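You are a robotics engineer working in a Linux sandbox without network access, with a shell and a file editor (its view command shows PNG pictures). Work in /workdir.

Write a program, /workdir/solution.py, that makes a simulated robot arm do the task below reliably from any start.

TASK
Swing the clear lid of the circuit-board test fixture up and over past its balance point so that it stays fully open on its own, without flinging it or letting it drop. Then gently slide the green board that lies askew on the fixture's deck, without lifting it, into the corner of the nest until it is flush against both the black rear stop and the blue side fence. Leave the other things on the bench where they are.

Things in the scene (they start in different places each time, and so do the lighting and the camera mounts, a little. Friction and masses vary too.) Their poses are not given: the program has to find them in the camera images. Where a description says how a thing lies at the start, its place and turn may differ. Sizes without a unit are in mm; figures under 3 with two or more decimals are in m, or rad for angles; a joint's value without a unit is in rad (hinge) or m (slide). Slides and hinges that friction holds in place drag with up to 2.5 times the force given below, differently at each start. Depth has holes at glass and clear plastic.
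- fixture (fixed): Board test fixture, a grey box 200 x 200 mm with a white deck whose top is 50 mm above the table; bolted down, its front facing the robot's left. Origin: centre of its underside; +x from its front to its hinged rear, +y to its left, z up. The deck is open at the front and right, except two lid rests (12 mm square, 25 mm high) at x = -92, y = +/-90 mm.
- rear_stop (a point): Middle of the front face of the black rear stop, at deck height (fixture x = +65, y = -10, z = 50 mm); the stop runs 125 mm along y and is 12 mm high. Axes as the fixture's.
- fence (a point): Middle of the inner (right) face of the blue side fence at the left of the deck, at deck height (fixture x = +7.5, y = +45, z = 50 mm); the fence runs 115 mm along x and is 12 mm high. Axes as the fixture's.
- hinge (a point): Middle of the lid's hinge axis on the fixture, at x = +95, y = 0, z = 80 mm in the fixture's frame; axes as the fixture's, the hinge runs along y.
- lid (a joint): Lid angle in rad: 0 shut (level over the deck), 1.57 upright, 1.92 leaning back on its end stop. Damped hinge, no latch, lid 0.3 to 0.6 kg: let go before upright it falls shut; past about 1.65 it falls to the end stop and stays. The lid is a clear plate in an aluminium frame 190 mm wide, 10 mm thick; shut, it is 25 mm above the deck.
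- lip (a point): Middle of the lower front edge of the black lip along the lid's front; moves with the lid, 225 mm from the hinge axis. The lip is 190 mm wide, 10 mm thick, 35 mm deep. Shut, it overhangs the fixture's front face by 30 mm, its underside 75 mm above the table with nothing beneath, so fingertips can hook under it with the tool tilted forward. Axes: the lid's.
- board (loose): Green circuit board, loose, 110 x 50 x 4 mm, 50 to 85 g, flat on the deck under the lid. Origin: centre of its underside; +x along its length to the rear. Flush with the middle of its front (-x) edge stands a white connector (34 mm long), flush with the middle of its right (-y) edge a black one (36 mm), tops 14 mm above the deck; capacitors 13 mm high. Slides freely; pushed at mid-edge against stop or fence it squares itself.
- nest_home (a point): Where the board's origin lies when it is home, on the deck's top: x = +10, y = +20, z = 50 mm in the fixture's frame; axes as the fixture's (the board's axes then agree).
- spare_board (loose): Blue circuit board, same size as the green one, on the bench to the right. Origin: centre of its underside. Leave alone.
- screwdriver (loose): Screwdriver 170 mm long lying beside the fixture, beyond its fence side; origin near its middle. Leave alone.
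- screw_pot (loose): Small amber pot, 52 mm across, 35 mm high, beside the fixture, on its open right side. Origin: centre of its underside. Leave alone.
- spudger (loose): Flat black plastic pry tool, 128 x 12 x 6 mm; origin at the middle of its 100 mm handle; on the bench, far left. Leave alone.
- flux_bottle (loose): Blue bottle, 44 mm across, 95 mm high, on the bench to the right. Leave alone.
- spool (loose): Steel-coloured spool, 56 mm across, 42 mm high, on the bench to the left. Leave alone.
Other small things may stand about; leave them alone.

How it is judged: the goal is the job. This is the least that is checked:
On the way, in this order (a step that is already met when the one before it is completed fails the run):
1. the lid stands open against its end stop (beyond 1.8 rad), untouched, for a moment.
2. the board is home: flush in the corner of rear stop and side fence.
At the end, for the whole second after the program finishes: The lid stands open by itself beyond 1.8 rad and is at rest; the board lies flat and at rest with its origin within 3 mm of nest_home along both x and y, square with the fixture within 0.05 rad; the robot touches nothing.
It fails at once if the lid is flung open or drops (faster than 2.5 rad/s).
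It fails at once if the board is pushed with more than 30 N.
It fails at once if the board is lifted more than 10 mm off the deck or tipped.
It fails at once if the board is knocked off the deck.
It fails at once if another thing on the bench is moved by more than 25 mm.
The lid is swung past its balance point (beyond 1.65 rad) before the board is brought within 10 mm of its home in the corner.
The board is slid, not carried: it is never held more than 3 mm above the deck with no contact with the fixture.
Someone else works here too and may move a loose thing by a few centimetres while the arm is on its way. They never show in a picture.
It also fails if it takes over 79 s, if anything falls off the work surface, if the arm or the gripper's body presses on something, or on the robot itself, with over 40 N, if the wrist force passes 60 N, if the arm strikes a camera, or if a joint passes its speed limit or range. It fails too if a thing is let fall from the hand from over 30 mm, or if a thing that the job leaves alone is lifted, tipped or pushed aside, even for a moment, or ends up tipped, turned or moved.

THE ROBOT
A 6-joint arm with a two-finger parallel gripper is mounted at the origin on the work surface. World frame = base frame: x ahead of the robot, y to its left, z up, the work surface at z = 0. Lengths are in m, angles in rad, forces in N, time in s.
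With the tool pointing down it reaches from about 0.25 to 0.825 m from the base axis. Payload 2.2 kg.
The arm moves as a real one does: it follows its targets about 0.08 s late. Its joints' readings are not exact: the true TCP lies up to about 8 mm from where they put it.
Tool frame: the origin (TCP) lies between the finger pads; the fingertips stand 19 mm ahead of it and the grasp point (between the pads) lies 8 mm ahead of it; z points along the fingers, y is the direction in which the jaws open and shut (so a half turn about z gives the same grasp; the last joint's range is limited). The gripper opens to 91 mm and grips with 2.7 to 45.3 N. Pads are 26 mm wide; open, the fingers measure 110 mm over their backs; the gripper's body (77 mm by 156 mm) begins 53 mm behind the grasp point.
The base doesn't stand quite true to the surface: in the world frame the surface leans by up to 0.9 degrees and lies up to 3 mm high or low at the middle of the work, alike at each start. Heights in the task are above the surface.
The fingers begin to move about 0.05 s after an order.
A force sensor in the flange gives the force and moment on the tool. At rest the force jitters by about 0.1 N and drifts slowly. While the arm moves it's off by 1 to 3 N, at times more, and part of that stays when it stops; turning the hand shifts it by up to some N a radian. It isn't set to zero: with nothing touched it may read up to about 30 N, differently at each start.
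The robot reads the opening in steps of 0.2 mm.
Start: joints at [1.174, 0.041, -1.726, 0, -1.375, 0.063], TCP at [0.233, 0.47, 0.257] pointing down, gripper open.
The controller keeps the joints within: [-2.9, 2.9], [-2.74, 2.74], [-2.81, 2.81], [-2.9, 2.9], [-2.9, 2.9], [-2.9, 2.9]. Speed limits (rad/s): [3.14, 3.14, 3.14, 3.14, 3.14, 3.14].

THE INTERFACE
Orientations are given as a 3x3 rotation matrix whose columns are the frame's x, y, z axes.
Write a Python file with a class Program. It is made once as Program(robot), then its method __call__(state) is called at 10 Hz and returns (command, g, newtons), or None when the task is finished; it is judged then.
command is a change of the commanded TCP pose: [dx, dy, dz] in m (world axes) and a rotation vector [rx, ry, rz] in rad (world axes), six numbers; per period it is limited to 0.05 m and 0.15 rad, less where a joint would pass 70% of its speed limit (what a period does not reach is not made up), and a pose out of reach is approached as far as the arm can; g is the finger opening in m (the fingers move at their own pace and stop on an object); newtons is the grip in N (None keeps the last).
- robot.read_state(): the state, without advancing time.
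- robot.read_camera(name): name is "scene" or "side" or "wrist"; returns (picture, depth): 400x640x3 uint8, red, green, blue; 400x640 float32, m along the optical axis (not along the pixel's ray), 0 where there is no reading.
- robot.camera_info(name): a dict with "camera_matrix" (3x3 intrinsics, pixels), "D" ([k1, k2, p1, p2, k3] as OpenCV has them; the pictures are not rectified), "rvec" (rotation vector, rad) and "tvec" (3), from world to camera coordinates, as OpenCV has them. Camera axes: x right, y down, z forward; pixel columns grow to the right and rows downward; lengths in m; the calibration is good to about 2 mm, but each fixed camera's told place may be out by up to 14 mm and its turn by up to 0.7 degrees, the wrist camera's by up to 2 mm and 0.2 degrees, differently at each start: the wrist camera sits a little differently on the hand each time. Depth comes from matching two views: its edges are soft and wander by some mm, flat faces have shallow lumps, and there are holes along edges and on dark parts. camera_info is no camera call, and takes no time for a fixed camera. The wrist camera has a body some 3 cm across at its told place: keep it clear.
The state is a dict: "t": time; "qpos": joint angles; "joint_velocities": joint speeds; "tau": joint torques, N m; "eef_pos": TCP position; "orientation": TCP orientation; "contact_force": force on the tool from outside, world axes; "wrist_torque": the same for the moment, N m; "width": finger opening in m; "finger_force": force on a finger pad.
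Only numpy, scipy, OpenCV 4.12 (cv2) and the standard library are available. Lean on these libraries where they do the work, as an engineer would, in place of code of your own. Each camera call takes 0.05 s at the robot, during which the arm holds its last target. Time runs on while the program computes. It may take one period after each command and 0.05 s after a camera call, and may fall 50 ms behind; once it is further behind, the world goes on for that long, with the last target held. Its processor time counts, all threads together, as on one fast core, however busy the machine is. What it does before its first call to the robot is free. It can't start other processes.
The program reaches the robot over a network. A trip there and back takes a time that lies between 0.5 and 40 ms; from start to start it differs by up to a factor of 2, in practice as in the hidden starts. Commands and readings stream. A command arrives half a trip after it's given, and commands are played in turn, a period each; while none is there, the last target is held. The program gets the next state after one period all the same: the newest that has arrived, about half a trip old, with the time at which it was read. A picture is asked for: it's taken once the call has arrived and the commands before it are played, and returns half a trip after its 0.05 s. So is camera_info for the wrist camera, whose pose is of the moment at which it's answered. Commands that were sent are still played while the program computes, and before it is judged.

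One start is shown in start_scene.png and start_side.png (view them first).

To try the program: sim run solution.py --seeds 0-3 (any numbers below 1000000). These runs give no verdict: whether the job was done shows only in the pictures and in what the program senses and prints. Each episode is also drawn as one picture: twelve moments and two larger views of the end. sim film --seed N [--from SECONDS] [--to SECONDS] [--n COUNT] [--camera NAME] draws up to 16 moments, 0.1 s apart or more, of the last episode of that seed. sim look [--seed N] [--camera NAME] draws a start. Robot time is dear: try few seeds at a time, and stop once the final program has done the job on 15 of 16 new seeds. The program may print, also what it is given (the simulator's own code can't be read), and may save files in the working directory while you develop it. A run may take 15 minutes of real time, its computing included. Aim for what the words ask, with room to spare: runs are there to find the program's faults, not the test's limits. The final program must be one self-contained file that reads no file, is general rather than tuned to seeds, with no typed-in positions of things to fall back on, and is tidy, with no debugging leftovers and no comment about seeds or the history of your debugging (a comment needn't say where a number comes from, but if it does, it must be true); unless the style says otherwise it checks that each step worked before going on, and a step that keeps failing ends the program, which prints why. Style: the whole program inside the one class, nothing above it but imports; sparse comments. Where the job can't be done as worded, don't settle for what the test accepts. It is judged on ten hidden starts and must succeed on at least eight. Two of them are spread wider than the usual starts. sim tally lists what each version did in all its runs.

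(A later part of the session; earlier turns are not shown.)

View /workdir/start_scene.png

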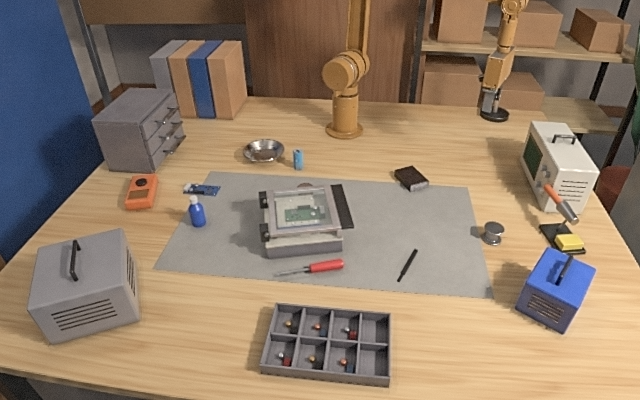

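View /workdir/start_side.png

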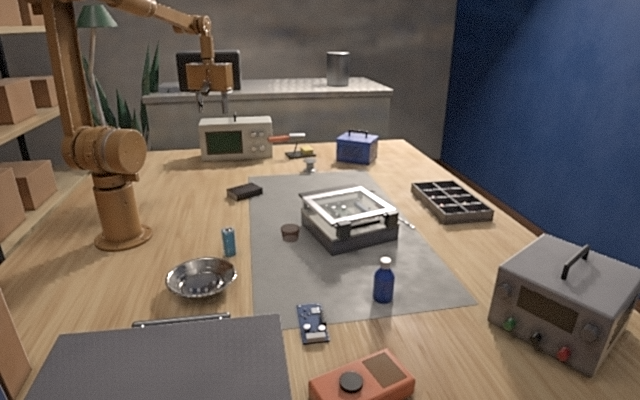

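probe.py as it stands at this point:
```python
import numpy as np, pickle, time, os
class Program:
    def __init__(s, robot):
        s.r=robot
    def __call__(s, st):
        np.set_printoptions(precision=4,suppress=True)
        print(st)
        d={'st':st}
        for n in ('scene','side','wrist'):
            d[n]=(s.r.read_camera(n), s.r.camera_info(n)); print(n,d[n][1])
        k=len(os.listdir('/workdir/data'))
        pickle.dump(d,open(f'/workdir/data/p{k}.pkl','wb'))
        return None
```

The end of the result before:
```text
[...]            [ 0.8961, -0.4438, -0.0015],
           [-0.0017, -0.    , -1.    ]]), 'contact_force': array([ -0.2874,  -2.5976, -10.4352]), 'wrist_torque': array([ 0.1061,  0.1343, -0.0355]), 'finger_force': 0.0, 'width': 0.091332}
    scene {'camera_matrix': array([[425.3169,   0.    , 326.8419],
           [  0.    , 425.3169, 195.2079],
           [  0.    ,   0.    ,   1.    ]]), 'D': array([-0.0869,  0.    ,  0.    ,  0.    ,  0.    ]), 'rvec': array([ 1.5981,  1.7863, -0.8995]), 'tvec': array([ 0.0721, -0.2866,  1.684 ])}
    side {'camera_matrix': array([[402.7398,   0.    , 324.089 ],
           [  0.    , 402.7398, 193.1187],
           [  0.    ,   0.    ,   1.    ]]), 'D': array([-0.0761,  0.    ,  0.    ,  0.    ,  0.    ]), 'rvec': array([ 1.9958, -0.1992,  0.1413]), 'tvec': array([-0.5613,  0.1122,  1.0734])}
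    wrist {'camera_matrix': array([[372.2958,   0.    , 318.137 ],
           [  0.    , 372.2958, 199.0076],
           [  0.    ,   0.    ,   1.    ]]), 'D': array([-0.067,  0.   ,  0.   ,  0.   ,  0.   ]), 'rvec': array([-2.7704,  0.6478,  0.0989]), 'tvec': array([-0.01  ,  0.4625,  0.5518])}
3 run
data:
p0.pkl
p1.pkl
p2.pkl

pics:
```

```bash
cd /workdir; cat > v0.py <<'E'
import pickle,numpy as np,cv2
np.set_printoptions(precision=4,suppress=True)
rows=[]
for k in range(3):
    d=pickle.load(open(f'data/p{k}.pkl','rb'))
    r=[]
    for n in ('scene','side','wrist'):
        (im,dp),ci=d[n]
        R=cv2.Rodrigues(ci['rvec'])[0]; c=-R.T@ci['tvec']
        if n=='wrist':
            Rt=d['st']['orientation']; print('cam in tool',Rt.T@(c-d['st']['eef_pos']),'\n',Rt.T@R.T)
        else: print(n,c)
        r.append(im[...,::-1])
    rows.append(np.hstack(r))
    if k==0:
        r=[]
        for n in ('scene','side','wrist'):
            (im,dp),ci=d[n]
            R=cv2.Rodrigues(ci['rvec'])[0]; c=-R.T@ci['tvec']
            u,v=np.meshgrid(np.arange(640.),np.arange(400.))
            xy=cv2.undistortPoints(np.stack([u,v],-1).reshape(-1,1,2),ci['camera_matrix'],ci['D']).reshape(400,640,2)
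            P=(np.dstack([xy,np.ones((400,640))])*dp[...,None])@R+c
            h=cv2.applyColorMap(np.clip((P[...,2]+.02)/.14*255,0,255).astype(np.uint8),cv2.COLORMAP_JET);h[dp==0]=0
            r.append(h)
        rows.append(np.hstack(r))
cv2.imwrite('v.png',np.vstack(rows))
E
python3 v0.py
```

View /workdir/v.png

```text
scene [1.4953 0.0936 0.7762]
side [ 0.3565 -1.0306  0.5338]
cam in tool [ 0.0811  0.0098 -0.1323] 
 [[ 0.0004 -0.955  -0.2966]
 [ 1.      0.0004  0.0001]
 [ 0.0001 -0.2966  0.955 ]]
scene [1.506  0.1255 0.7997]
side [ 0.3552 -1.0216  0.5569]
cam in tool [ 0.0811  0.0098 -0.1323] 
 [[ 0.0004 -0.955  -0.2966]
 [ 1.      0.0004  0.0001]
 [ 0.0001 -0.2966  0.955 ]]
scene [1.4894 0.1131 0.8221]
side [ 0.3566 -1.0443  0.5185]
cam in tool [ 0.0811  0.0098 -0.1323] 
 [[ 0.0004 -0.955  -0.2966]
 [ 1.      0.0004  0.0001]
 [ 0.0001 -0.2966  0.955 ]]
```

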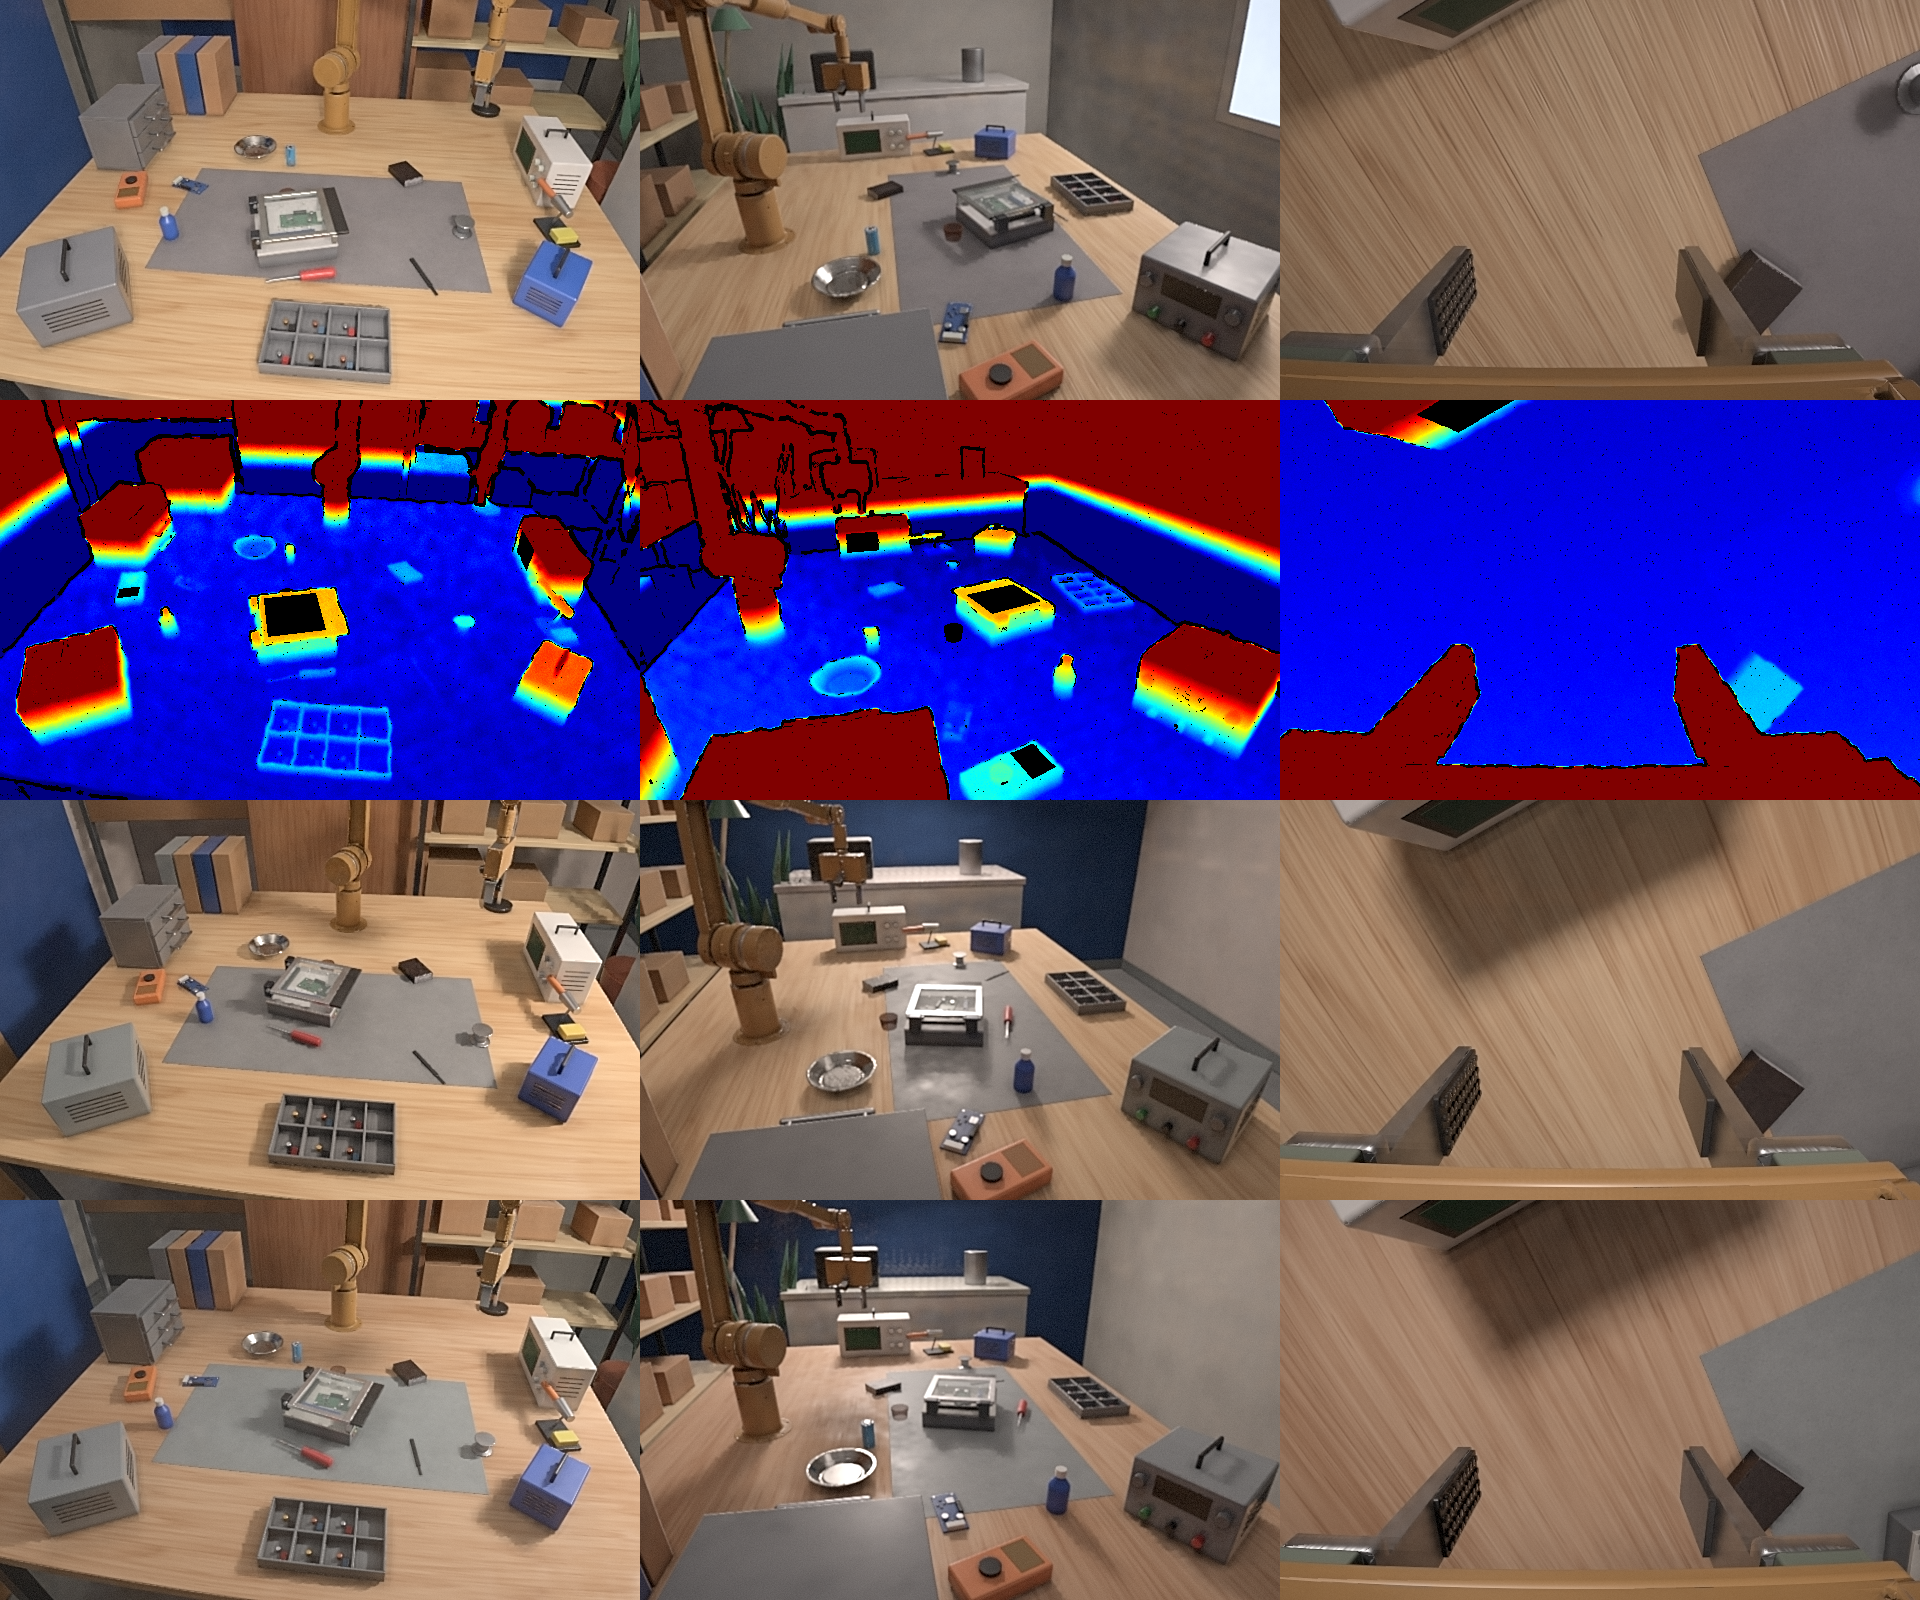

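```bash
cd /workdir; cat > probe.py <<'E'
import numpy as np, pickle, time, os, cv2
from scipy.spatial.transform import Rotation as Ro
class Program:
    def __init__(s, robot):
        s.r=robot; s.g=None; s.log=[]; s.shots=[]
    def cloud(s,n):
        im,dp=s.r.read_camera(n); ci=s.r.camera_info(n)
        s.shots.append((n,im,dp,ci,s.st))
        R=cv2.Rodrigues(ci['rvec'])[0]; c=-R.T@ci['tvec']
        v,u=np.nonzero(dp>0)
        xy=cv2.undistortPoints(np.stack([u,v],-1).astype(float).reshape(-1,1,2),ci['camera_matrix'],ci['D']).reshape(-1,2)
        return (np.c_[xy,np.ones(len(xy))]*dp[v,u,None])@R+c
    def move(s,p,R,T):
        p0,R0=s.p.copy(),s.R
        rv=(R*R0.inv()).as_rotvec(); n=int(T*10)
        for i in range(1,n+1):
            a=i/n;a=a*a*(3-2*a)
            pp=p0+a*(p-p0);RR=Ro.from_rotvec(a*rv)*R0
            c=np.r_[pp-s.p,(RR*s.R.inv()).as_rotvec()];s.p,s.R=pp,RR
            yield c,.09,20
        for i in range(5): yield np.zeros(6),.09,20
        print(s.st['t'],s.st['eef_pos']-s.p,(Ro.from_matrix(s.st['orientation'])*s.R.inv()).as_rotvec(),s.st['qpos'],s.st['contact_force'])
    def run(s):
        s.p=s.st['eef_pos'].copy();s.R=Ro.from_matrix(s.st['orientation'])
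        P=np.vstack([s.cloud('scene'),s.cloud('side')])
        P=P[(P[:,2]>.07)&(P[:,2]<.1)&(P[:,0]>.25)&(P[:,0]<.85)&(abs(P[:,1])<.25)]
        (cx,cy),wh,a=cv2.minAreaRect(P[:,:2].astype(np.float32));print(cx,cy,wh,a)
        a=np.radians((a+45)%90-45)
        def Rt(t): return Ro.from_euler('z',a)*Ro.from_euler('x',np.pi-t)
        yield from s.move(np.array([cx-.01,cy,.27]),Rt(0),2.5)
        s.cloud('wrist')
        yield from s.move(np.array([cx-.03,cy+.06,.19]),Rt(0),1.)
        s.cloud('wrist')
        yield from s.move(np.array([cx,cy,.15])+Ro.from_euler('z',a).apply([0,.17,0]),Rt(.96),2)
        s.cloud('wrist');s.cloud('scene');s.cloud('side')
        k=len(os.listdir('/workdir/data'))
        pickle.dump((s.shots,s.log),open(f'/workdir/data/q{k}.pkl','wb'))
    def __call__(s, st):
        np.set_printoptions(precision=4,suppress=True)
        s.st=st;s.log.append(st)
        if s.g is None: s.g=s.run()
        return next(s.g,None)
E
sim run probe.py --seeds 0-1; ls data pics
cat > v1.py <<'E'
import pickle,numpy as np,cv2,sys
def hm(sh):
    n,im,dp,ci,st=sh
    R=cv2.Rodrigues(ci['rvec'])[0]; c=-R.T@ci['tvec']
    u,v=np.meshgrid(np.arange(640.),np.arange(400.))
    xy=cv2.undistortPoints(np.stack([u,v],-1).reshape(-1,1,2),ci['camera_matrix'],ci['D']).reshape(400,640,2)
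    P=(np.dstack([xy,np.ones((400,640))])*dp[...,None])@R+c
    h=cv2.applyColorMap(np.clip((P[...,2]+.01)/.12*255,0,255).astype(np.uint8),cv2.COLORMAP_JET);h[dp==0]=0
    return h
if __name__=='__main__':
  rows=[]
  for f in sys.argv[1:]:
    S,L=pickle.load(open(f,'rb'))
    rows.append(np.hstack([s[1][...,::-1] for s in S[2:5]]));rows.append(np.hstack([hm(s) for s in S[2:4]]+[S[5][1][...,::-1]]))
  cv2.imwrite('v.png',np.vstack(rows))
E
python3 v1.py data/q*.pkl
```

View /workdir/v.png

```text
seed 0: ran (9.05 s, 0.05 s of it while the program computed)
  peaks (forces smoothed over 0.04 s; joint_speed as a share of its limit): {'wrist_N': 0.88, 'joint_speed': 0.26}
  printed:
    0.4901506304740906 -0.03689500689506531 (0.445686936378479, 0.2755626142024994) 54.3447380065918
    3.2 [-0.0001  0.0002  0.0008] [-0.0009 -0.001  -0.0005] [-0.0076 -0.0779 -1.8173 -0.0009 -1.4012  0.6153] [  8.6138  -1.5114 -12.2892]
    4.825 [0.0001 0.0006 0.0009] [-0.0008 -0.0016  0.0003] [ 0.1233 -0.0794 -1.9779 -0.001  -1.2415  0.7456] [  8.532   -1.4034 -12.2226]
    7.4417 [-0.0001  0.0003 -0.0001] [-0.0015  0.0006  0.0016] [ 0.4165  0.8628 -1.1271 -0.4758 -1.9955  1.0359] [  7.6474  -2.3697 -13.5969]
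seed 1: ran (8.9 s, 0.05 s of it while the program computed)
  peaks (forces smoothed over 0.04 s; joint_speed as a share of its limit): {'wrist_N': 0.9, 'joint_speed': 0.27}
  printed:
    0.6490795016288757 -0.06352914869785309 (0.20259690284729004, 0.2463914155960083) 15.213654518127441
    3.1833 [-0.     -0.0001  0.0009] [ 0.     -0.0016 -0.0002] [-0.0482  0.3313 -1.3686  0.0001 -1.4401 -0.3135] [-2.6651 -7.1541 -3.1331]
    4.775 [0.0001 0.0005 0.0009] [ 0.0002 -0.0018  0.0004] [ 0.0481  0.316  -1.5456  0.0001 -1.2782 -0.2178] [-2.677  -7.5665 -2.996 ]
    7.3667 [0.0002 0.0004 0.0011] [ 0.0007 -0.0015  0.0015] [ 0.5615  0.5159 -1.6841 -0.9149 -1.4241  0.6743] [-3.8137 -3.7201 -1.1424]
seed 0 drawn, picture: /workdir/pics/film_5_0.png
seed 1 drawn, picture: /workdir/pics/film_5_1.png
2 run
data:
p0.pkl
p1.pkl
p2.pkl
q3.pkl
q4.pkl

pics:
film_5_0.png
film_5_1.png
```

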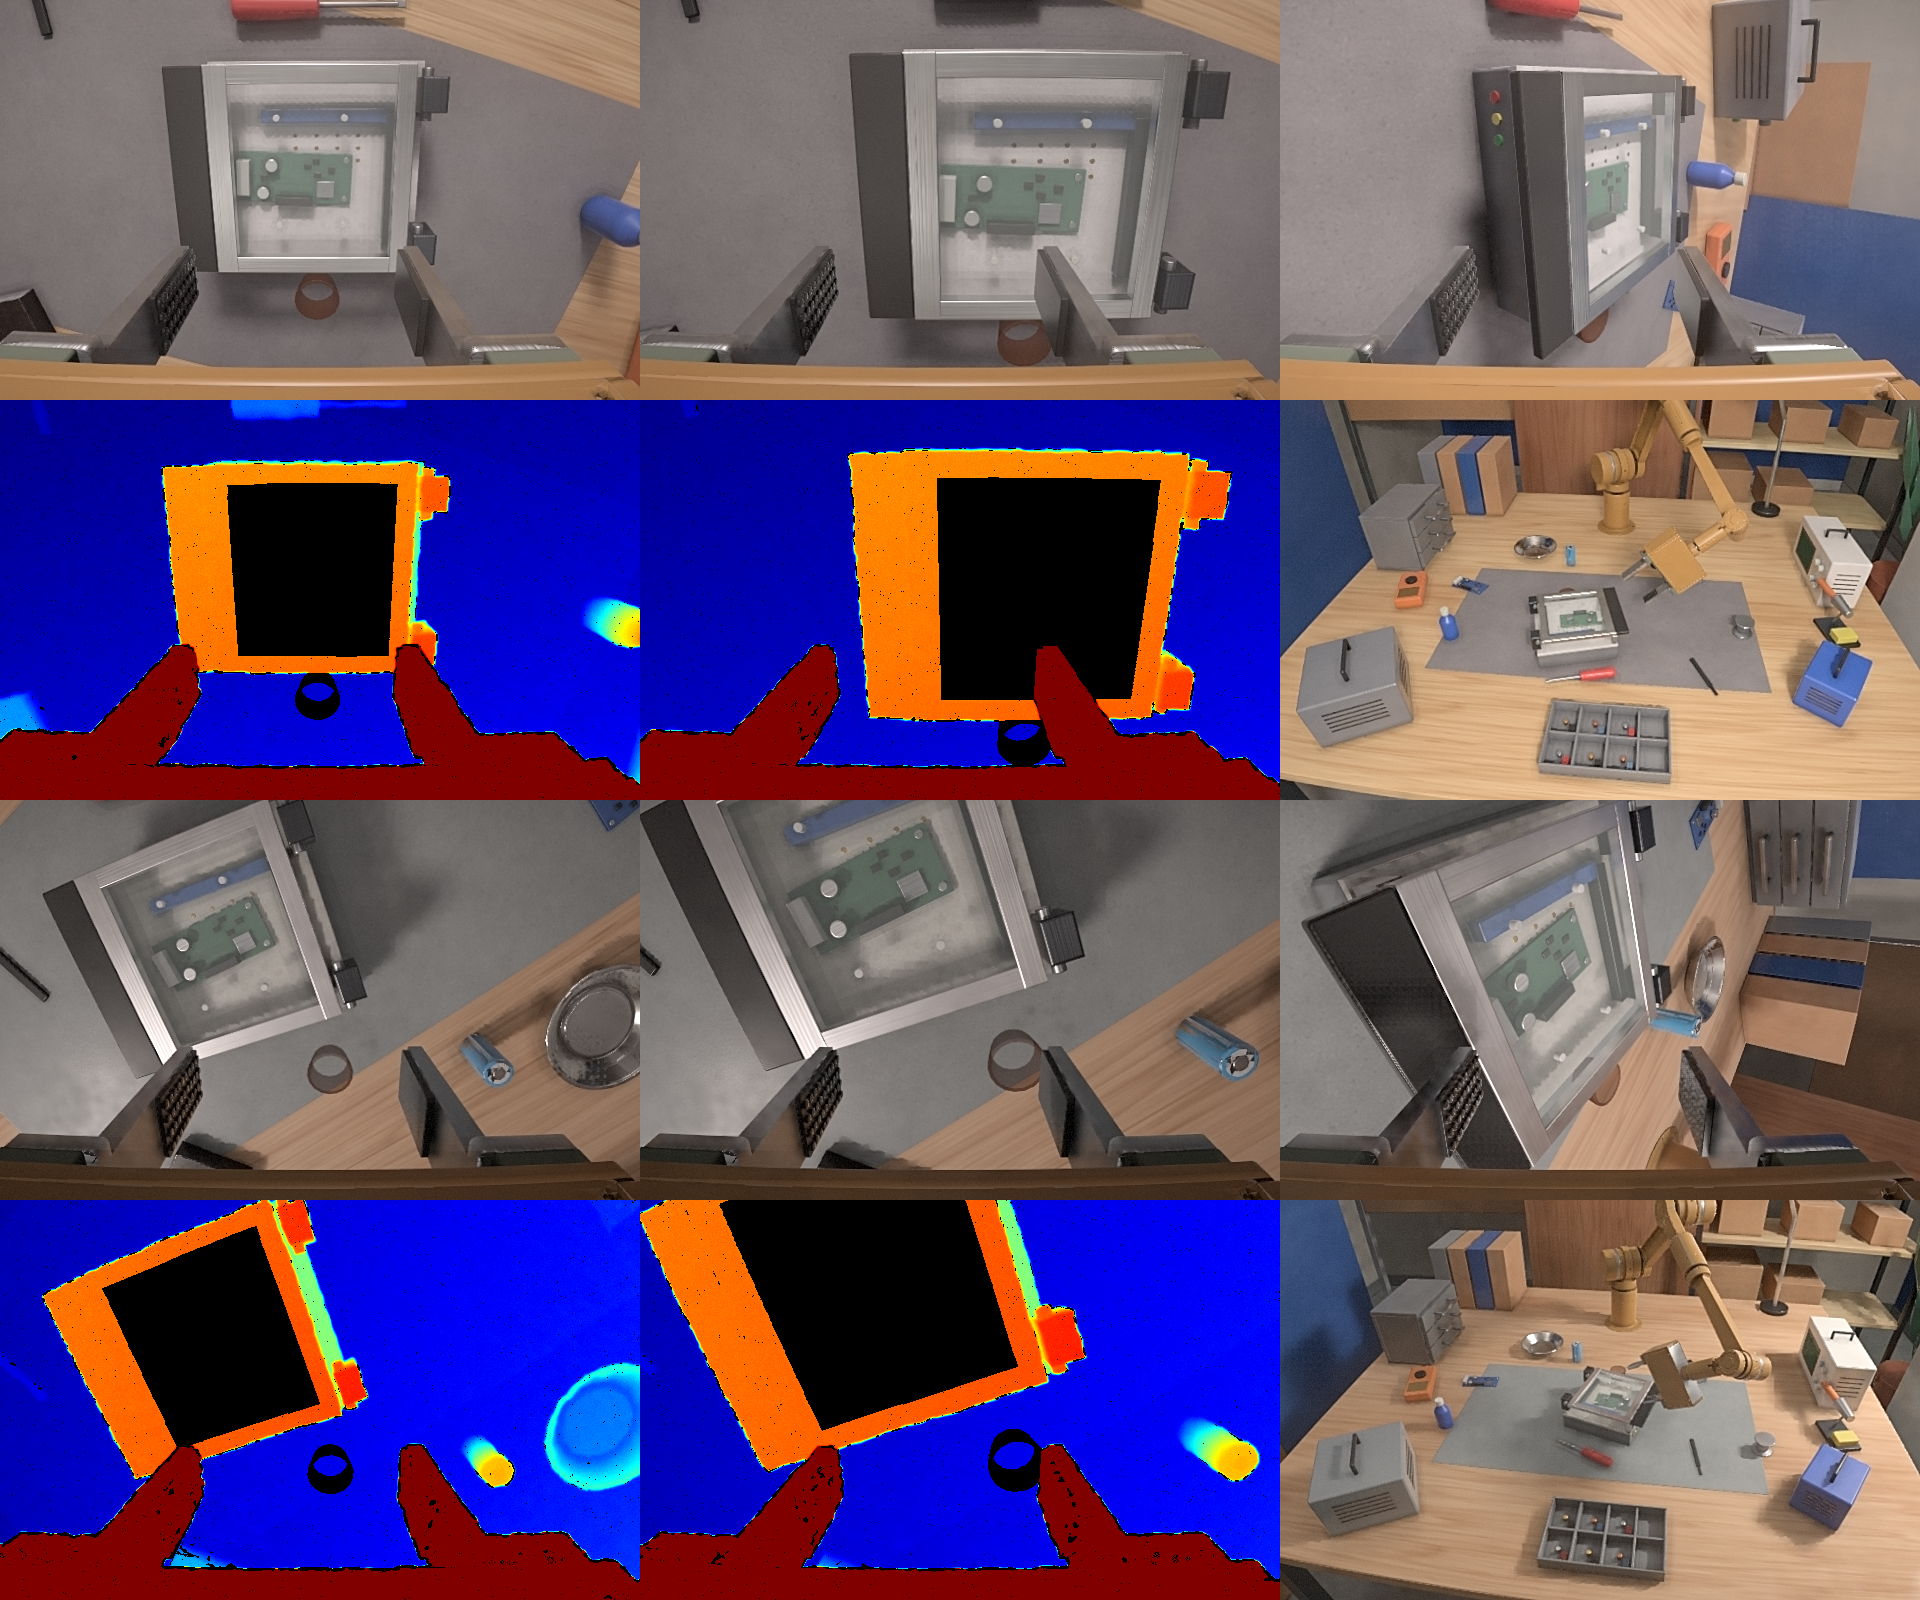

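```bash
cd /workdir; cat > v2.py <<'E'
import pickle,numpy as np,cv2,sys
from scipy.optimize import least_squares
from scipy.spatial.transform import Rotation as Ro
np.set_printoptions(precision=4,suppress=True)
def pts(sh):
    n,im,dp,ci,st=sh
    R=cv2.Rodrigues(ci['rvec'])[0]; c=-R.T@ci['tvec']
    u,v=np.meshgrid(np.arange(640.),np.arange(400.))
    xy=cv2.undistortPoints(np.stack([u,v],-1).reshape(-1,1,2),ci['camera_matrix'],ci['D']).reshape(400,640,2)
    ray=np.dstack([xy,np.ones((400,640))])@R
    return ray*dp[...,None]+c,ray,c
def plane(P):
    k=np.ones(len(P),bool)
    for t in (.005,.003,.002,.002):
        A=np.c_[P[:,:2],np.ones(len(P))];w=np.linalg.lstsq(A[k],P[k,2],rcond=None)[0];k=abs(A@w-P[:,2])<t
    return w,(A@w-P[:,2])[k].std()
for f in ('data/q3.pkl','data/q4.pkl'):
    S,L=pickle.load(open(f,'rb'))
    for s in S[2:5]:
        P,ray,c=pts(s);ok=s[2]>0
        w,e=plane(P[ok&(abs(P[...,2]-.085)<.008)]); wt,et=plane(P[ok&(abs(P[...,2])<.01)])
        n,lab,stt,_=cv2.connectedComponentsWithStats(cv2.morphologyEx((~ok).astype(np.uint8),cv2.MORPH_OPEN,np.ones((5,5))))
        m=lab==1+np.argmax(stt[1:,4])
        nn=np.r_[-w[:2],1];t=(w[2]-c@nn)/(ray@nn);Q=c+ray*t[...,None]
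        r=cv2.minAreaRect(Q[m][:,:2].astype(np.float32))
        top=ok&(abs(P@nn-w[2])<.004);top=cv2.morphologyEx(top.astype(np.uint8),cv2.MORPH_OPEN,np.ones((3,3)))>0
        a=np.radians((r[2]+45)%90-45-90);ex=np.array([np.cos(a),np.sin(a)]);ey=np.array([-ex[1],ex[0]])
        q=Q[top][:,:2]-r[0];X=q@ex;Y=q@ey
        print(w,e,wt,et,'h',(w-wt)@np.r_[r[0],1],'\n  ',np.array(r[0]),np.array(r[1]),np.degrees(a),np.percentile(X[abs(Y)<.04],[.2,99.8]),np.percentile(Y[abs(X)<.05],[.2,99.8]))
L=sum([pickle.load(open(f,'rb'))[1] for f in ('data/q3.pkl','data/q4.pkl')],[])
def fk(q,p):
    R=Ro.identity();x=np.zeros(3)
    for i,(ax,sg) in enumerate(zip('zyyzyz',(1,1,-1,1,-1,1))):
        R=R*Ro.from_euler(ax,sg*q[i]);x=x+R.apply(p[3*i:3*i+3])
    return x,R
for s in L[::20]: print((fk(s['qpos'],np.zeros(18))[1].inv()*Ro.from_matrix(s['orientation'])).as_rotvec())
r=least_squares(lambda p:np.r_[np.concatenate([fk(s['qpos'],p)[0]-s['eef_pos'] for s in L[::2]]),1e-4*p],np.zeros(18));print(r.x.reshape(6,3),abs(r.fun).max())
E
python3 v2.py
```

```text
[-0.017  -0.0121  0.0908] 0.0007308680312913729 [-0.0187 -0.0115  0.0075] 0.0008264272077513753 h 0.08434025218288745 
   [ 0.644  -0.0669] [0.1574 0.1434] -74.67470645904541 [-0.1252  0.0873] [-0.0955  0.094 ]
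[-0.0174 -0.013   0.0915] 0.000700781461749866 [-0.018  -0.0127  0.0077] 0.0007443341104696874 h 0.08428336725959665 
   [ 0.6441 -0.0665] [0.157  0.1429] -74.65039157867433 [-0.1257  0.0881] [-0.0958  0.0938]
[-0.0139 -0.007   0.0908] 0.0006871065000364932 [-0.016  -0.0127  0.0079] 0.0007753084307172102 h 0.08389099413869854 
   [ 0.6454 -0.0657] [0.1575 0.1409] -74.21880722045898 [-0.1295  0.446 ] [-0.0965  0.0935]
[-0.0158 -0.0101  0.0929] 0.0007492190741687595 [-0.013  -0.0102  0.0078] 0.0008210224689663742 h 0.0835522448106074 
   [0.5518 0.0123] [0.1426 0.1578] -106.61785888671875 [-0.124   0.0871] [-0.0929  0.0938]
[-0.0147 -0.0114  0.0921] 0.0006994208986519186 [-0.0115 -0.011   0.0069] 0.0007671692644712007 h 0.08334741287450638 
   [0.5514 0.0127] [0.1423 0.1562] -106.62712860107423 [-0.1246  0.0865] [-0.0935 -0.0774]
[-0.0057 -0.0065  0.088 ] 0.0007849799099598972 [-0.0097 -0.0128  0.0075] 0.0008089913032104083 h 0.08287828153722862 
   [0.5552 0.0147] [0.1434 0.1565] -106.52769470214844 [-0.1268  0.6654] [-0.0965  0.0946]
[ 0.     -0.      3.1416]
[ 0.      0.     -3.1416]
[-0.     -0.      3.1416]
[ 0.     -0.     -3.1416]
[0.     0.     3.1416]
[ 0.     -0.      3.1416]
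[ 0.     -0.      3.1416]
[0.     0.     3.1416]
[[ 0.      0.0036  0.2488]
 [-0.      0.0036  0.3915]
 [-0.      0.0036  0.2589]
 [ 0.     -0.0218  0.2589]
 [-0.     -0.0218  0.1408]
 [-0.     -0.      0.1408]] 3.9153998996680114e-05
```

```bash
cd /workdir; cat > v3.py <<'E'
import pickle,numpy as np,cv2
np.set_printoptions(precision=1,suppress=True)
exec(open('v2.py').read().split("for f in")[0])
S,L=pickle.load(open('data/q3.pkl','rb'))
s=S[2];P,ray,c=pts(s);st=s[4]
Q=(P[s[2]>0]-st['eef_pos'])@st['orientation']*1000
Q=Q[Q[:,2]<40]
im=np.zeros((600,1200,3),np.uint8)
for q in Q:
    cv2.circle(im,(int(400+q[1]*4),int(400+q[2]*4)),0,(255,255,255))
    if abs(q[1])>30 and q[2]>-40: cv2.circle(im,(int(1000+q[0]*4),int(400+q[2]*4)),0,(255,255,0) if q[1]>0 else (0,255,255))
for z in range(-60,31,10): cv2.line(im,(0,400+4*z),(1200,400+4*z),(0,0,120));cv2.putText(im,str(z),(0,400+4*z),0,.4,(0,255,0))
for z in range(-90,91,10): cv2.line(im,(400+4*z,0),(400+4*z,600),(0,0,120));cv2.putText(im,str(z),(400+4*z,20),0,.4,(0,255,0))
for z in range(-30,31,10): cv2.line(im,(1000+4*z,0),(1000+4*z,600),(0,0,120))
cv2.imwrite('v.png',np.vstack([im,cv2.resize(s[1][220:380,100:540,::-1],(1200,436),interpolation=cv2.INTER_CUBIC)]))
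E
python3 v3.py
```

View /workdir/v.png

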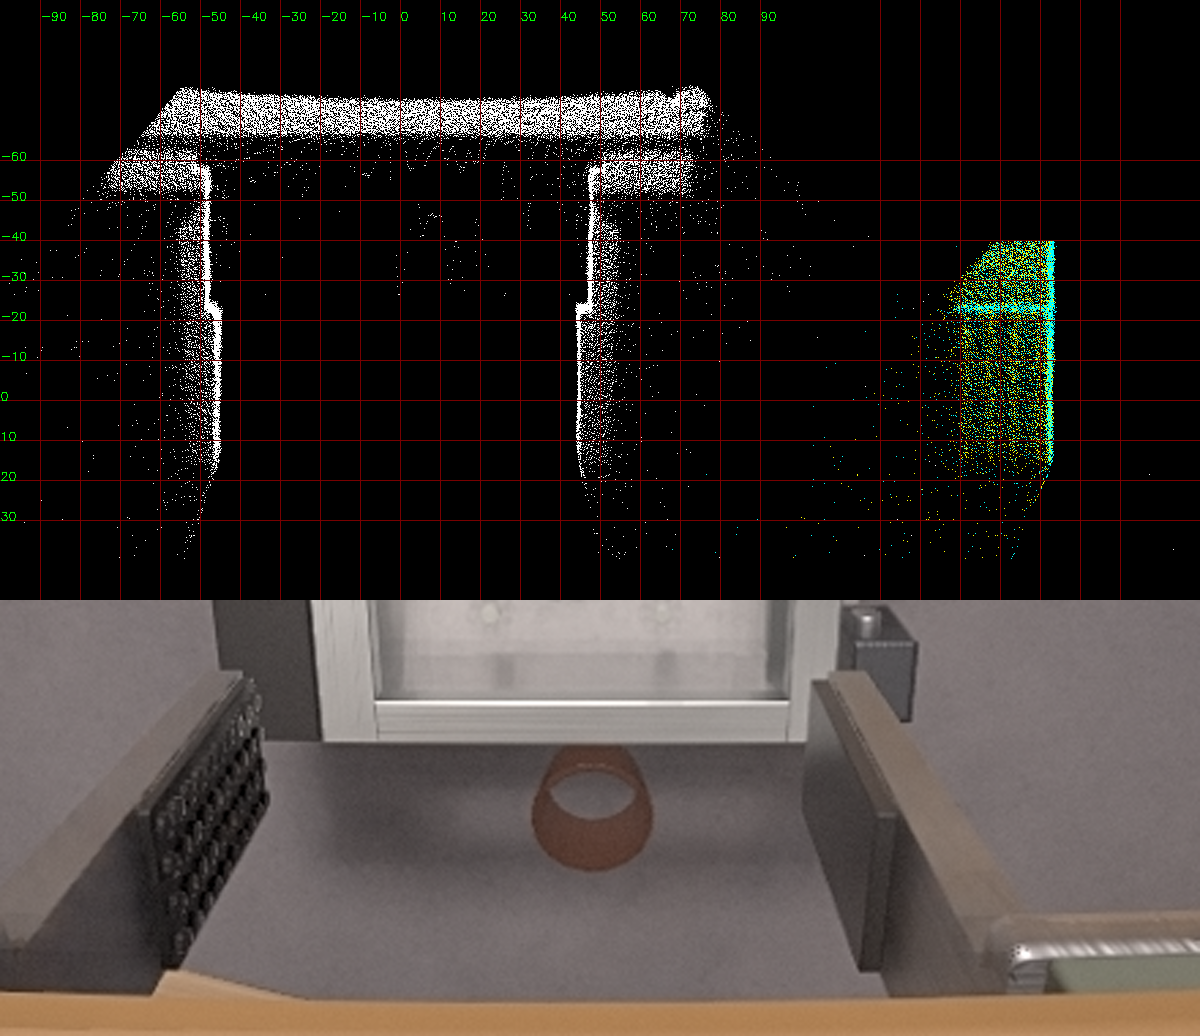

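```bash
cd /workdir; cat > solution.py <<'E'
import cv2
import numpy as np
from scipy.optimize import least_squares
from scipy.spatial.transform import Rotation


class Program:
    """Guides the fixture's lid onto its end stop, then nudges the board into the nest."""

    # Fixture frame, metres.
    DECK = 0.050
    LID_TOP = 0.085
    HINGE = np.array([0.095, 0.0, 0.080])
    LIP_RADIUS = 0.225
    LID_OUTLINE = (-0.130, 0.082, 0.095)  # front, rear, half width
    LID_PANE = (-0.077, 0.066, 0.079)

    TIP = 0.019
    OPEN = 0.09
    GRIP = 25.0
    PERIOD = 0.1

    class Failure(Exception):
        pass

    def __init__(self, robot):
        self.robot = robot
        self.state = None
        self.steps = self.job()
        self.opening = self.OPEN
        self.origin, self.axes = np.zeros(3), Rotation.identity()
        self.rays = {}

    def __call__(self, state):
        self.state = state
        try:
            return next(self.steps, None)
        except self.Failure as why:
            print(f"Stopped at {state['t']:.1f} s: {why}")
            return None

    def job(self):
        self.target = np.array(self.state["eef_pos"])
        self.turn = Rotation.from_matrix(self.state["orientation"])
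        yield from self.find_fixture()
        yield from self.open_lid()
        yield from self.seat_board()

    # ---- Motion; poses are in the fixture's frame ----

    @staticmethod
    def hand(tilt=0.0, yaw=0.0):
        """Fingers down and tilted to the rear, jaws along x, camera on the fence side."""
        down = Rotation.from_matrix([[0, 1, 0], [1, 0, 0], [0, 0, -1]])
        return Rotation.from_euler("yz", [-tilt, yaw]) * down

    def local(self, points):
        return (points - self.origin) @ self.axes.as_matrix()

    def commanded(self):
        return self.local(self.target), self.axes.inv() * self.turn

    def force(self):
        """Force in the tool's frame, in which the sensor's offset stays nearly constant."""
        return self.state["contact_force"] @ self.state["orientation"]

    def command(self, position, turn):
        position, turn = self.origin + self.axes.apply(position), self.axes * turn
        change = np.r_[position - self.target, (turn * self.turn.inv()).as_rotvec()]
        self.target, self.turn = position, turn
        return change, self.opening, self.GRIP

    def wait(self, seconds):
        for _ in range(round(seconds / self.PERIOD)):
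            yield np.zeros(6), self.opening, self.GRIP

    def ramp(self, seconds):
        count = max(2, int(np.ceil(seconds / self.PERIOD)))
        share = np.arange(1, count + 1) / count
        return share * share * (3 - 2 * share)

    def move(self, position, turn=None, speed=0.2, limit=20.0):
        """Straight move; returns False if a contact cut it short."""
        start, turned = self.commanded()
        path = np.asarray(position) - start
        spin = np.zeros(3) if turn is None else (turn * turned.inv()).as_rotvec()
        seconds = 0.2 + max(np.linalg.norm(path) / speed, np.linalg.norm(spin) / 0.8)
        rest = self.force()
        for share in self.ramp(seconds):
            if np.linalg.norm(self.force() - rest) > limit:
                return False
            yield self.command(start + share * path, Rotation.from_rotvec(share * spin) * turned)
        return True

    def travel(self, position, turn=None, speed=0.2):
        if not (yield from self.move(position, turn, speed)):
            raise self.Failure("the hand met something on a free move")

    # ---- Vision ----

    def look(self, name):
        picture, depth = self.robot.read_camera(name)
        info = self.robot.camera_info(name)
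        if name not in self.rays:
            pixels = np.indices(depth.shape, float)[::-1].reshape(2, -1).T
            flat = cv2.undistortPoints(pixels[:, None].copy(), info["camera_matrix"], info["D"])
            self.rays[name] = np.c_[flat[:, 0], np.ones(len(flat))].reshape(*depth.shape, 3)
        turn = cv2.Rodrigues(np.asarray(info["rvec"], float))[0]
        eye = -turn.T @ info["tvec"]
        rays = self.rays[name] @ turn
        return {"picture": picture, "valid": depth > 0, "eye": eye, "rays": rays, "info": info,
                "points": eye + rays * depth[..., None]}

    def fit_plane(self, points, bands):
        """Coefficients of z = a x + b y + c for the dominant, nearly level plane."""
        if len(points) < 200:
            raise self.Failure("too few depth readings on a surface")
        points = points[::1 + len(points) // 8000]
        basis = np.c_[points[:, :2], np.ones(len(points))]
        plane = np.array([0.0, 0.0, np.median(points[:, 2])])
        for band in bands:
            near = np.abs(basis @ plane - points[:, 2]) < band
            plane = np.linalg.lstsq(basis[near], points[near, 2], rcond=None)[0]
        return plane

    @staticmethod
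    def above(points, plane):
        return points[..., 2] - points[..., :2] @ plane[:2] - plane[2]

    @staticmethod
    def relative(xy, pose):
        cos, sin = np.cos(pose[2]), np.sin(pose[2])
        return (xy - pose[:2]) @ np.array([[cos, -sin], [sin, cos]])

    @staticmethod
    def outside(xy, box):
        """Signed distance to a (front, rear, half width) rectangle."""
        front, rear, half = box
        x, y = xy[..., 0], xy[..., 1]
        return np.maximum(np.maximum(front - x, x - rear), np.abs(y) - half)

    def bench(self, view):
        """Points within the arm's reach, and the table's plane among them."""
        points = view["points"][view["valid"]]
        reach = np.hypot(points[:, 0], points[:, 1])
        points = points[(points[:, 0] > 0.15) & (reach < 1.0) & (np.abs(points[:, 2]) < 0.15)]
        table = self.fit_plane(points[points[:, 2] < 0.04], (0.02, 0.012, 0.008, 0.005, 0.004))
        return points, table

    def spot_lid(self, view):
        """Best match of the shut lid's ring to what stands at its height: score, pose, table."""
        points, table = self.bench(view)
        ring = points[np.abs(self.above(points, table) - self.LID_TOP + 0.003) < 0.012]
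        cell, half, size = 0.005, 36, 400
        grid = np.zeros((size, size), np.float32)
        grid[tuple(np.round(ring[:, :2] / cell + size / 2).astype(int).clip(0, size - 1).T)] = 1
        grid = cv2.morphologyEx(grid, cv2.MORPH_CLOSE, np.ones((3, 3)))[size // 2:]
        offsets = np.moveaxis(np.indices((2 * half + 1,) * 2) - half, 0, -1) * cell
        best = (-np.inf, None, table)
        for yaw in -np.pi / 2 + np.radians(np.arange(-60, 61, 3)):
            xy = self.relative(offsets, np.array([0, 0, yaw]))
            out, pane = self.outside(xy, self.LID_OUTLINE), self.outside(xy, self.LID_PANE)
            frame = (out < 0) & (pane > 0)
            clear = (pane < -0.008) | ((out > 0.008) & (out < 0.03))
            kernel = frame / frame.sum() - 2 * clear / clear.sum()
            scores = cv2.filter2D(grid, -1, kernel.astype(np.float32))
            _, score, _, (column, row) = cv2.minMaxLoc(scores)
            if score > best[0]:
                best = (score, np.array([row * cell, (column - size / 2) * cell, yaw]), table)
        return best

    def fit_lid(self, view):
        """Fits the lid's outline and pane in a close view; returns whether they matched."""
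        _, pose, table = self.spot_lid(view)
        height = self.above(view["points"], table)
        inside = self.outside(self.relative(view["points"][..., :2], pose), self.LID_OUTLINE) < 0.02
        top = view["valid"] & inside & (np.abs(height - self.LID_TOP) < 0.008)
        if top.sum() < 2000:
            return False
        level = np.median(height[top])
        top = (top & (np.abs(height - level) < 0.004)).astype(np.uint8)
        top = cv2.morphologyEx(top, cv2.MORPH_CLOSE, np.ones((5, 5)))
        top = cv2.morphologyEx(top, cv2.MORPH_OPEN, np.ones((3, 3)))
        rays = view["rays"][cv2.morphologyEx(top, cv2.MORPH_GRADIENT, np.ones((3, 3))) > 0]
        normal = np.r_[-table[:2], 1]
        along = (table[2] + level - view["eye"] @ normal) / (rays @ normal)
        edge = (view["eye"] + rays * along[:, None])[:, :2]

        def misfit(pose):
            xy = self.relative(edge, pose)
            out, pane = self.outside(xy, self.LID_OUTLINE), self.outside(xy, self.LID_PANE)
            return np.where(np.abs(out) < np.abs(pane), out, pane)

        for scale in (0.004, 0.0015):
            pose = least_squares(misfit, pose, loss="cauchy", f_scale=scale, x_scale=[1, 1, 10]).x
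        if np.mean(np.abs(misfit(pose)) < 0.003) < 0.55:
            return False
        self.set_frame(pose, table + [0, 0, level - self.LID_TOP], self.LID_TOP)
        return True

    def set_frame(self, pose, table, seen_at=0.0):
        up = np.r_[-table[:2], 1] / np.linalg.norm(np.r_[-table[:2], 1])
        left = np.cross(up, [np.cos(pose[2]), np.sin(pose[2]), 0])
        left /= np.linalg.norm(left)
        self.axes = Rotation.from_matrix(np.c_[np.cross(left, up), left, up])
        self.origin = np.r_[pose[:2], table @ np.r_[pose[:2], 1] + seen_at] - seen_at * up

    def find_fixture(self):
        score, pose, table = max((self.spot_lid(self.look(name)) for name in ("scene", "side")),
                                 key=lambda match: match[0])
        if score < 0.3:
            raise self.Failure("the fixed cameras do not show the fixture")
        self.set_frame(pose, table)
        for height in (0.24, 0.28, 0.21):
            yield from self.travel([-0.02, -0.045, height], self.hand(), speed=0.3)
            yield from self.wait(0.4)
            if self.fit_lid(self.look("wrist")):
                return
        raise self.Failure("the wrist camera does not show the shut lid")

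    # ---- Lid ----

    def cage(self, angle, back=0.0):
        """Tool pose and opening that carry the lip's lower edge on the front finger.

        The hand keeps its tilt until the lid has come into line with it; from there it turns
        with the lid and the rear finger closes in, ready to take the weight past upright.
        """
        hook_tilt, wide, narrow, bite = np.radians(48), 0.054, 0.015, 0.020
        in_line = np.pi / 2 - hook_tilt
        tilt = np.pi / 2 - np.interp(angle, [in_line - 0.15, in_line + 0.25, np.pi],
                                     [in_line, in_line + 0.25, np.pi])
        opening = np.interp(angle, [0.5, 1.15], [wide, narrow])
        edge = self.HINGE + Rotation.from_euler("y", angle).apply([-self.LIP_RADIUS, 0, -0.005])
        turn = self.hand(tilt)
        depth = bite - np.interp(angle, [0, 0.5], [0, 0.002]) - back
        return edge + turn.apply([0, opening / 2, depth - self.TIP]), turn, opening

    def swing(self, start, end):
        """Carries the lid along its arc; returns the angle reached."""
        rest, angle = self.force(), start
        for share in self.ramp(0.5 + abs(end - start) / 0.3):
            if end > start and np.linalg.norm(self.force() - rest) > 25:
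                break
            angle = start + share * (end - start)
            position, turn, self.opening = self.cage(angle)
            yield self.command(position, turn)
        return angle

    def open_lid(self):
        below, handover = -0.05, 1.86
        outside, turn, self.opening = self.cage(below, back=0.05)
        yield from self.travel(outside + [-0.01, 0, 0.07], turn)
        yield from self.travel(outside)
        yield from self.wait(0.2)
        yield from self.move(self.cage(below)[0], speed=0.06, limit=8)
        yield from self.wait(0.2)
        self.look("wrist")
        angle = yield from self.swing(below, handover)
        yield from self.wait(0.2)
        self.look("wrist")
        for self.opening in np.linspace(self.opening, 0.06, 12):
            yield from self.wait(self.PERIOD)
        yield from self.wait(0.2)
        self.look("wrist")
        clear = self.cage(angle, back=0.05)[0]
        yield from self.travel(clear, speed=0.1)
        yield from self.travel([0.0, -0.02, clear[2]], self.hand())

    def seat_board(self):
        self.opening = self.OPEN
        yield from self.travel([-0.02, -0.045, 0.24], self.hand())
        yield from self.wait(0.4)
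        self.look("wrist"); self.look("scene"); self.look("side")
        yield from self.travel([-0.02, -0.045, 0.14], self.hand())
        yield from self.wait(0.4)
        self.look("wrist")
        self.opening = 0
        yield from self.travel([-0.02, -0.055, 0.11], self.hand())
        yield from self.wait(1)
        self.look("wrist")
E
cat > devtail.py <<'E'

import pickle, os, time
Base = Program
class Program(Base):
    def __init__(s, robot):
        super().__init__(robot); s.shots=[]; s.log=[]
        np.set_printoptions(precision=4,suppress=True,linewidth=160)
    def look(s,name):
        v=super().look(name)
        s.shots.append(dict(name=name,picture=v['picture'],depth=(np.linalg.norm(v['points']-v['eye'],axis=-1)/np.linalg.norm(v['rays'],axis=-1)).astype(np.float32),info=v['info'],st=s.state,origin=s.origin.copy(),axes=s.axes.as_matrix()))
        return v
    def __call__(s,st):
        r=super().__call__(st)
        s.log.append(dict(st,target=s.target.copy(),g=s.opening,origin=s.origin.copy(),axes=s.axes.as_matrix()))
        if r is None:
            f='/workdir/data/r_%d_%d.pkl'%(round(s.log[0]['contact_force'][0]*10)%1000,round(s.origin[0]*1000))
            pickle.dump((s.shots,s.log),open(f,'wb')); print(f,'fixture',s.origin,s.axes.as_euler('xyz',degrees=True))
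        return r
E
cat > dev.sh <<'E'
cat solution.py devtail.py > dev.py; sim run dev.py --seeds $1
E
cat > off.py <<'E'
import pickle,numpy as np,cv2
from scipy.spatial.transform import Rotation
from solution import Program
np.set_printoptions(precision=4,suppress=True,linewidth=160)
class Rb:
    def read_camera(s,n): return s.sh['picture'],s.sh['depth']
    def camera_info(s,n): return s.sh['info']
def view(sh,P=None):
    P=P or Program(Rb())
    if isinstance(sh,tuple): sh=dict(name=sh[0],picture=sh[1],depth=sh[2],info=sh[3],st=sh[4])
    P.robot.sh=sh;P.state=sh['st']
    if 'origin' in sh: P.origin=sh['origin'].copy();P.axes=Rotation.from_matrix(sh['axes'])
    return P,P.look(sh['name'])
E
python3 - <<'E'
from off import *
import time
for f in ('q3','q4'):
    S,L=pickle.load(open(f'data/{f}.pkl','rb'))
    for s in S[:4]:
        t=time.time();P,v=view(s);print(s[0],P.spot_lid(v),time.time()-t)
        if s[0]=='wrist': print(P.fit_lid(v),P.origin,P.axes.as_euler('xyz',degrees=True))
for a in (-.05,0,.5,.8,1.2,1.57,1.86):
    p,R,w=P.cage(a);print(a,p,R.as_matrix()[:,2],R.as_matrix()[:,1],w)
E
```

```text
scene (0.8934232592582703, array([ 0.655, -0.075, -1.309]), array([-0.0056, -0.0021, -0.0019])) 0.20925259590148926
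side (0.8448189496994019, array([ 0.655, -0.075, -1.309]), array([-0.0142, -0.0112,  0.    ])) 0.1994612216949463
wrist (0.8761520385742188, array([ 0.645, -0.07 , -1.309]), array([-0.0187, -0.0115,  0.0075])) 0.18847179412841797
True [ 0.6436 -0.0734 -0.0044] [ -1.2045  -0.3507 -74.6535]
wrist (0.815750241279602, array([ 0.645, -0.075, -1.309]), array([-0.018 , -0.0126,  0.0077])) 0.1932220458984375
True [ 0.6433 -0.0732 -0.0037] [ -1.1886  -0.4218 -74.5686]
scene (0.8598448634147644, array([ 0.545 ,  0.01  , -1.8326]), array([-0.0146,  0.0002,  0.0245])) 0.19037270545959473
side (0.7205142974853516, array([ 0.555 ,  0.01  , -1.8326]), array([-0.0198, -0.003 ,  0.0089])) 0.18642115592956543
wrist (0.8517754673957825, array([ 0.55 ,  0.01 , -1.885]), array([-0.0132, -0.0103,  0.0079])) 0.19583463668823242
True [ 0.5489  0.006  -0.0009] [  -0.557    -0.7768 -106.4501]
wrist (0.7395995259284973, array([ 0.55  ,  0.01  , -1.8326]), array([-0.0114, -0.011 ,  0.0069])) 0.18609213829040527
True [ 0.5504  0.0059 -0.0011] [  -0.4442   -0.7915 -106.782 ]
-0.05 [-0.1107  0.      0.0832] [ 0.7431  0.     -0.6691] [0.6691 0.     0.7431] 0.054
0 [-0.1112  0.      0.0944] [ 0.7431  0.     -0.6691] [0.6691 0.     0.7431] 0.054
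0.5 [-0.0875  0.      0.2042] [ 0.7431  0.     -0.6691] [0.6691 0.     0.7431] 0.054
0.8 [-0.0522  0.      0.2503] [ 0.6459  0.     -0.7635] [0.7635 0.     0.6459] 0.03599999999999999
1.2 [0.0154 0.     0.2915] [ 0.3624  0.     -0.932 ] [0.932  0.     0.3624] 0.015
1.57 [0.0973 0.     0.306 ] [ 0.0008  0.     -1.    ] [1.     0.     0.0008] 0.015
1.86 [0.1618 0.     0.2959] [-0.2852  0.     -0.9585] [ 0.9585  0.     -0.2852] 0.015
```

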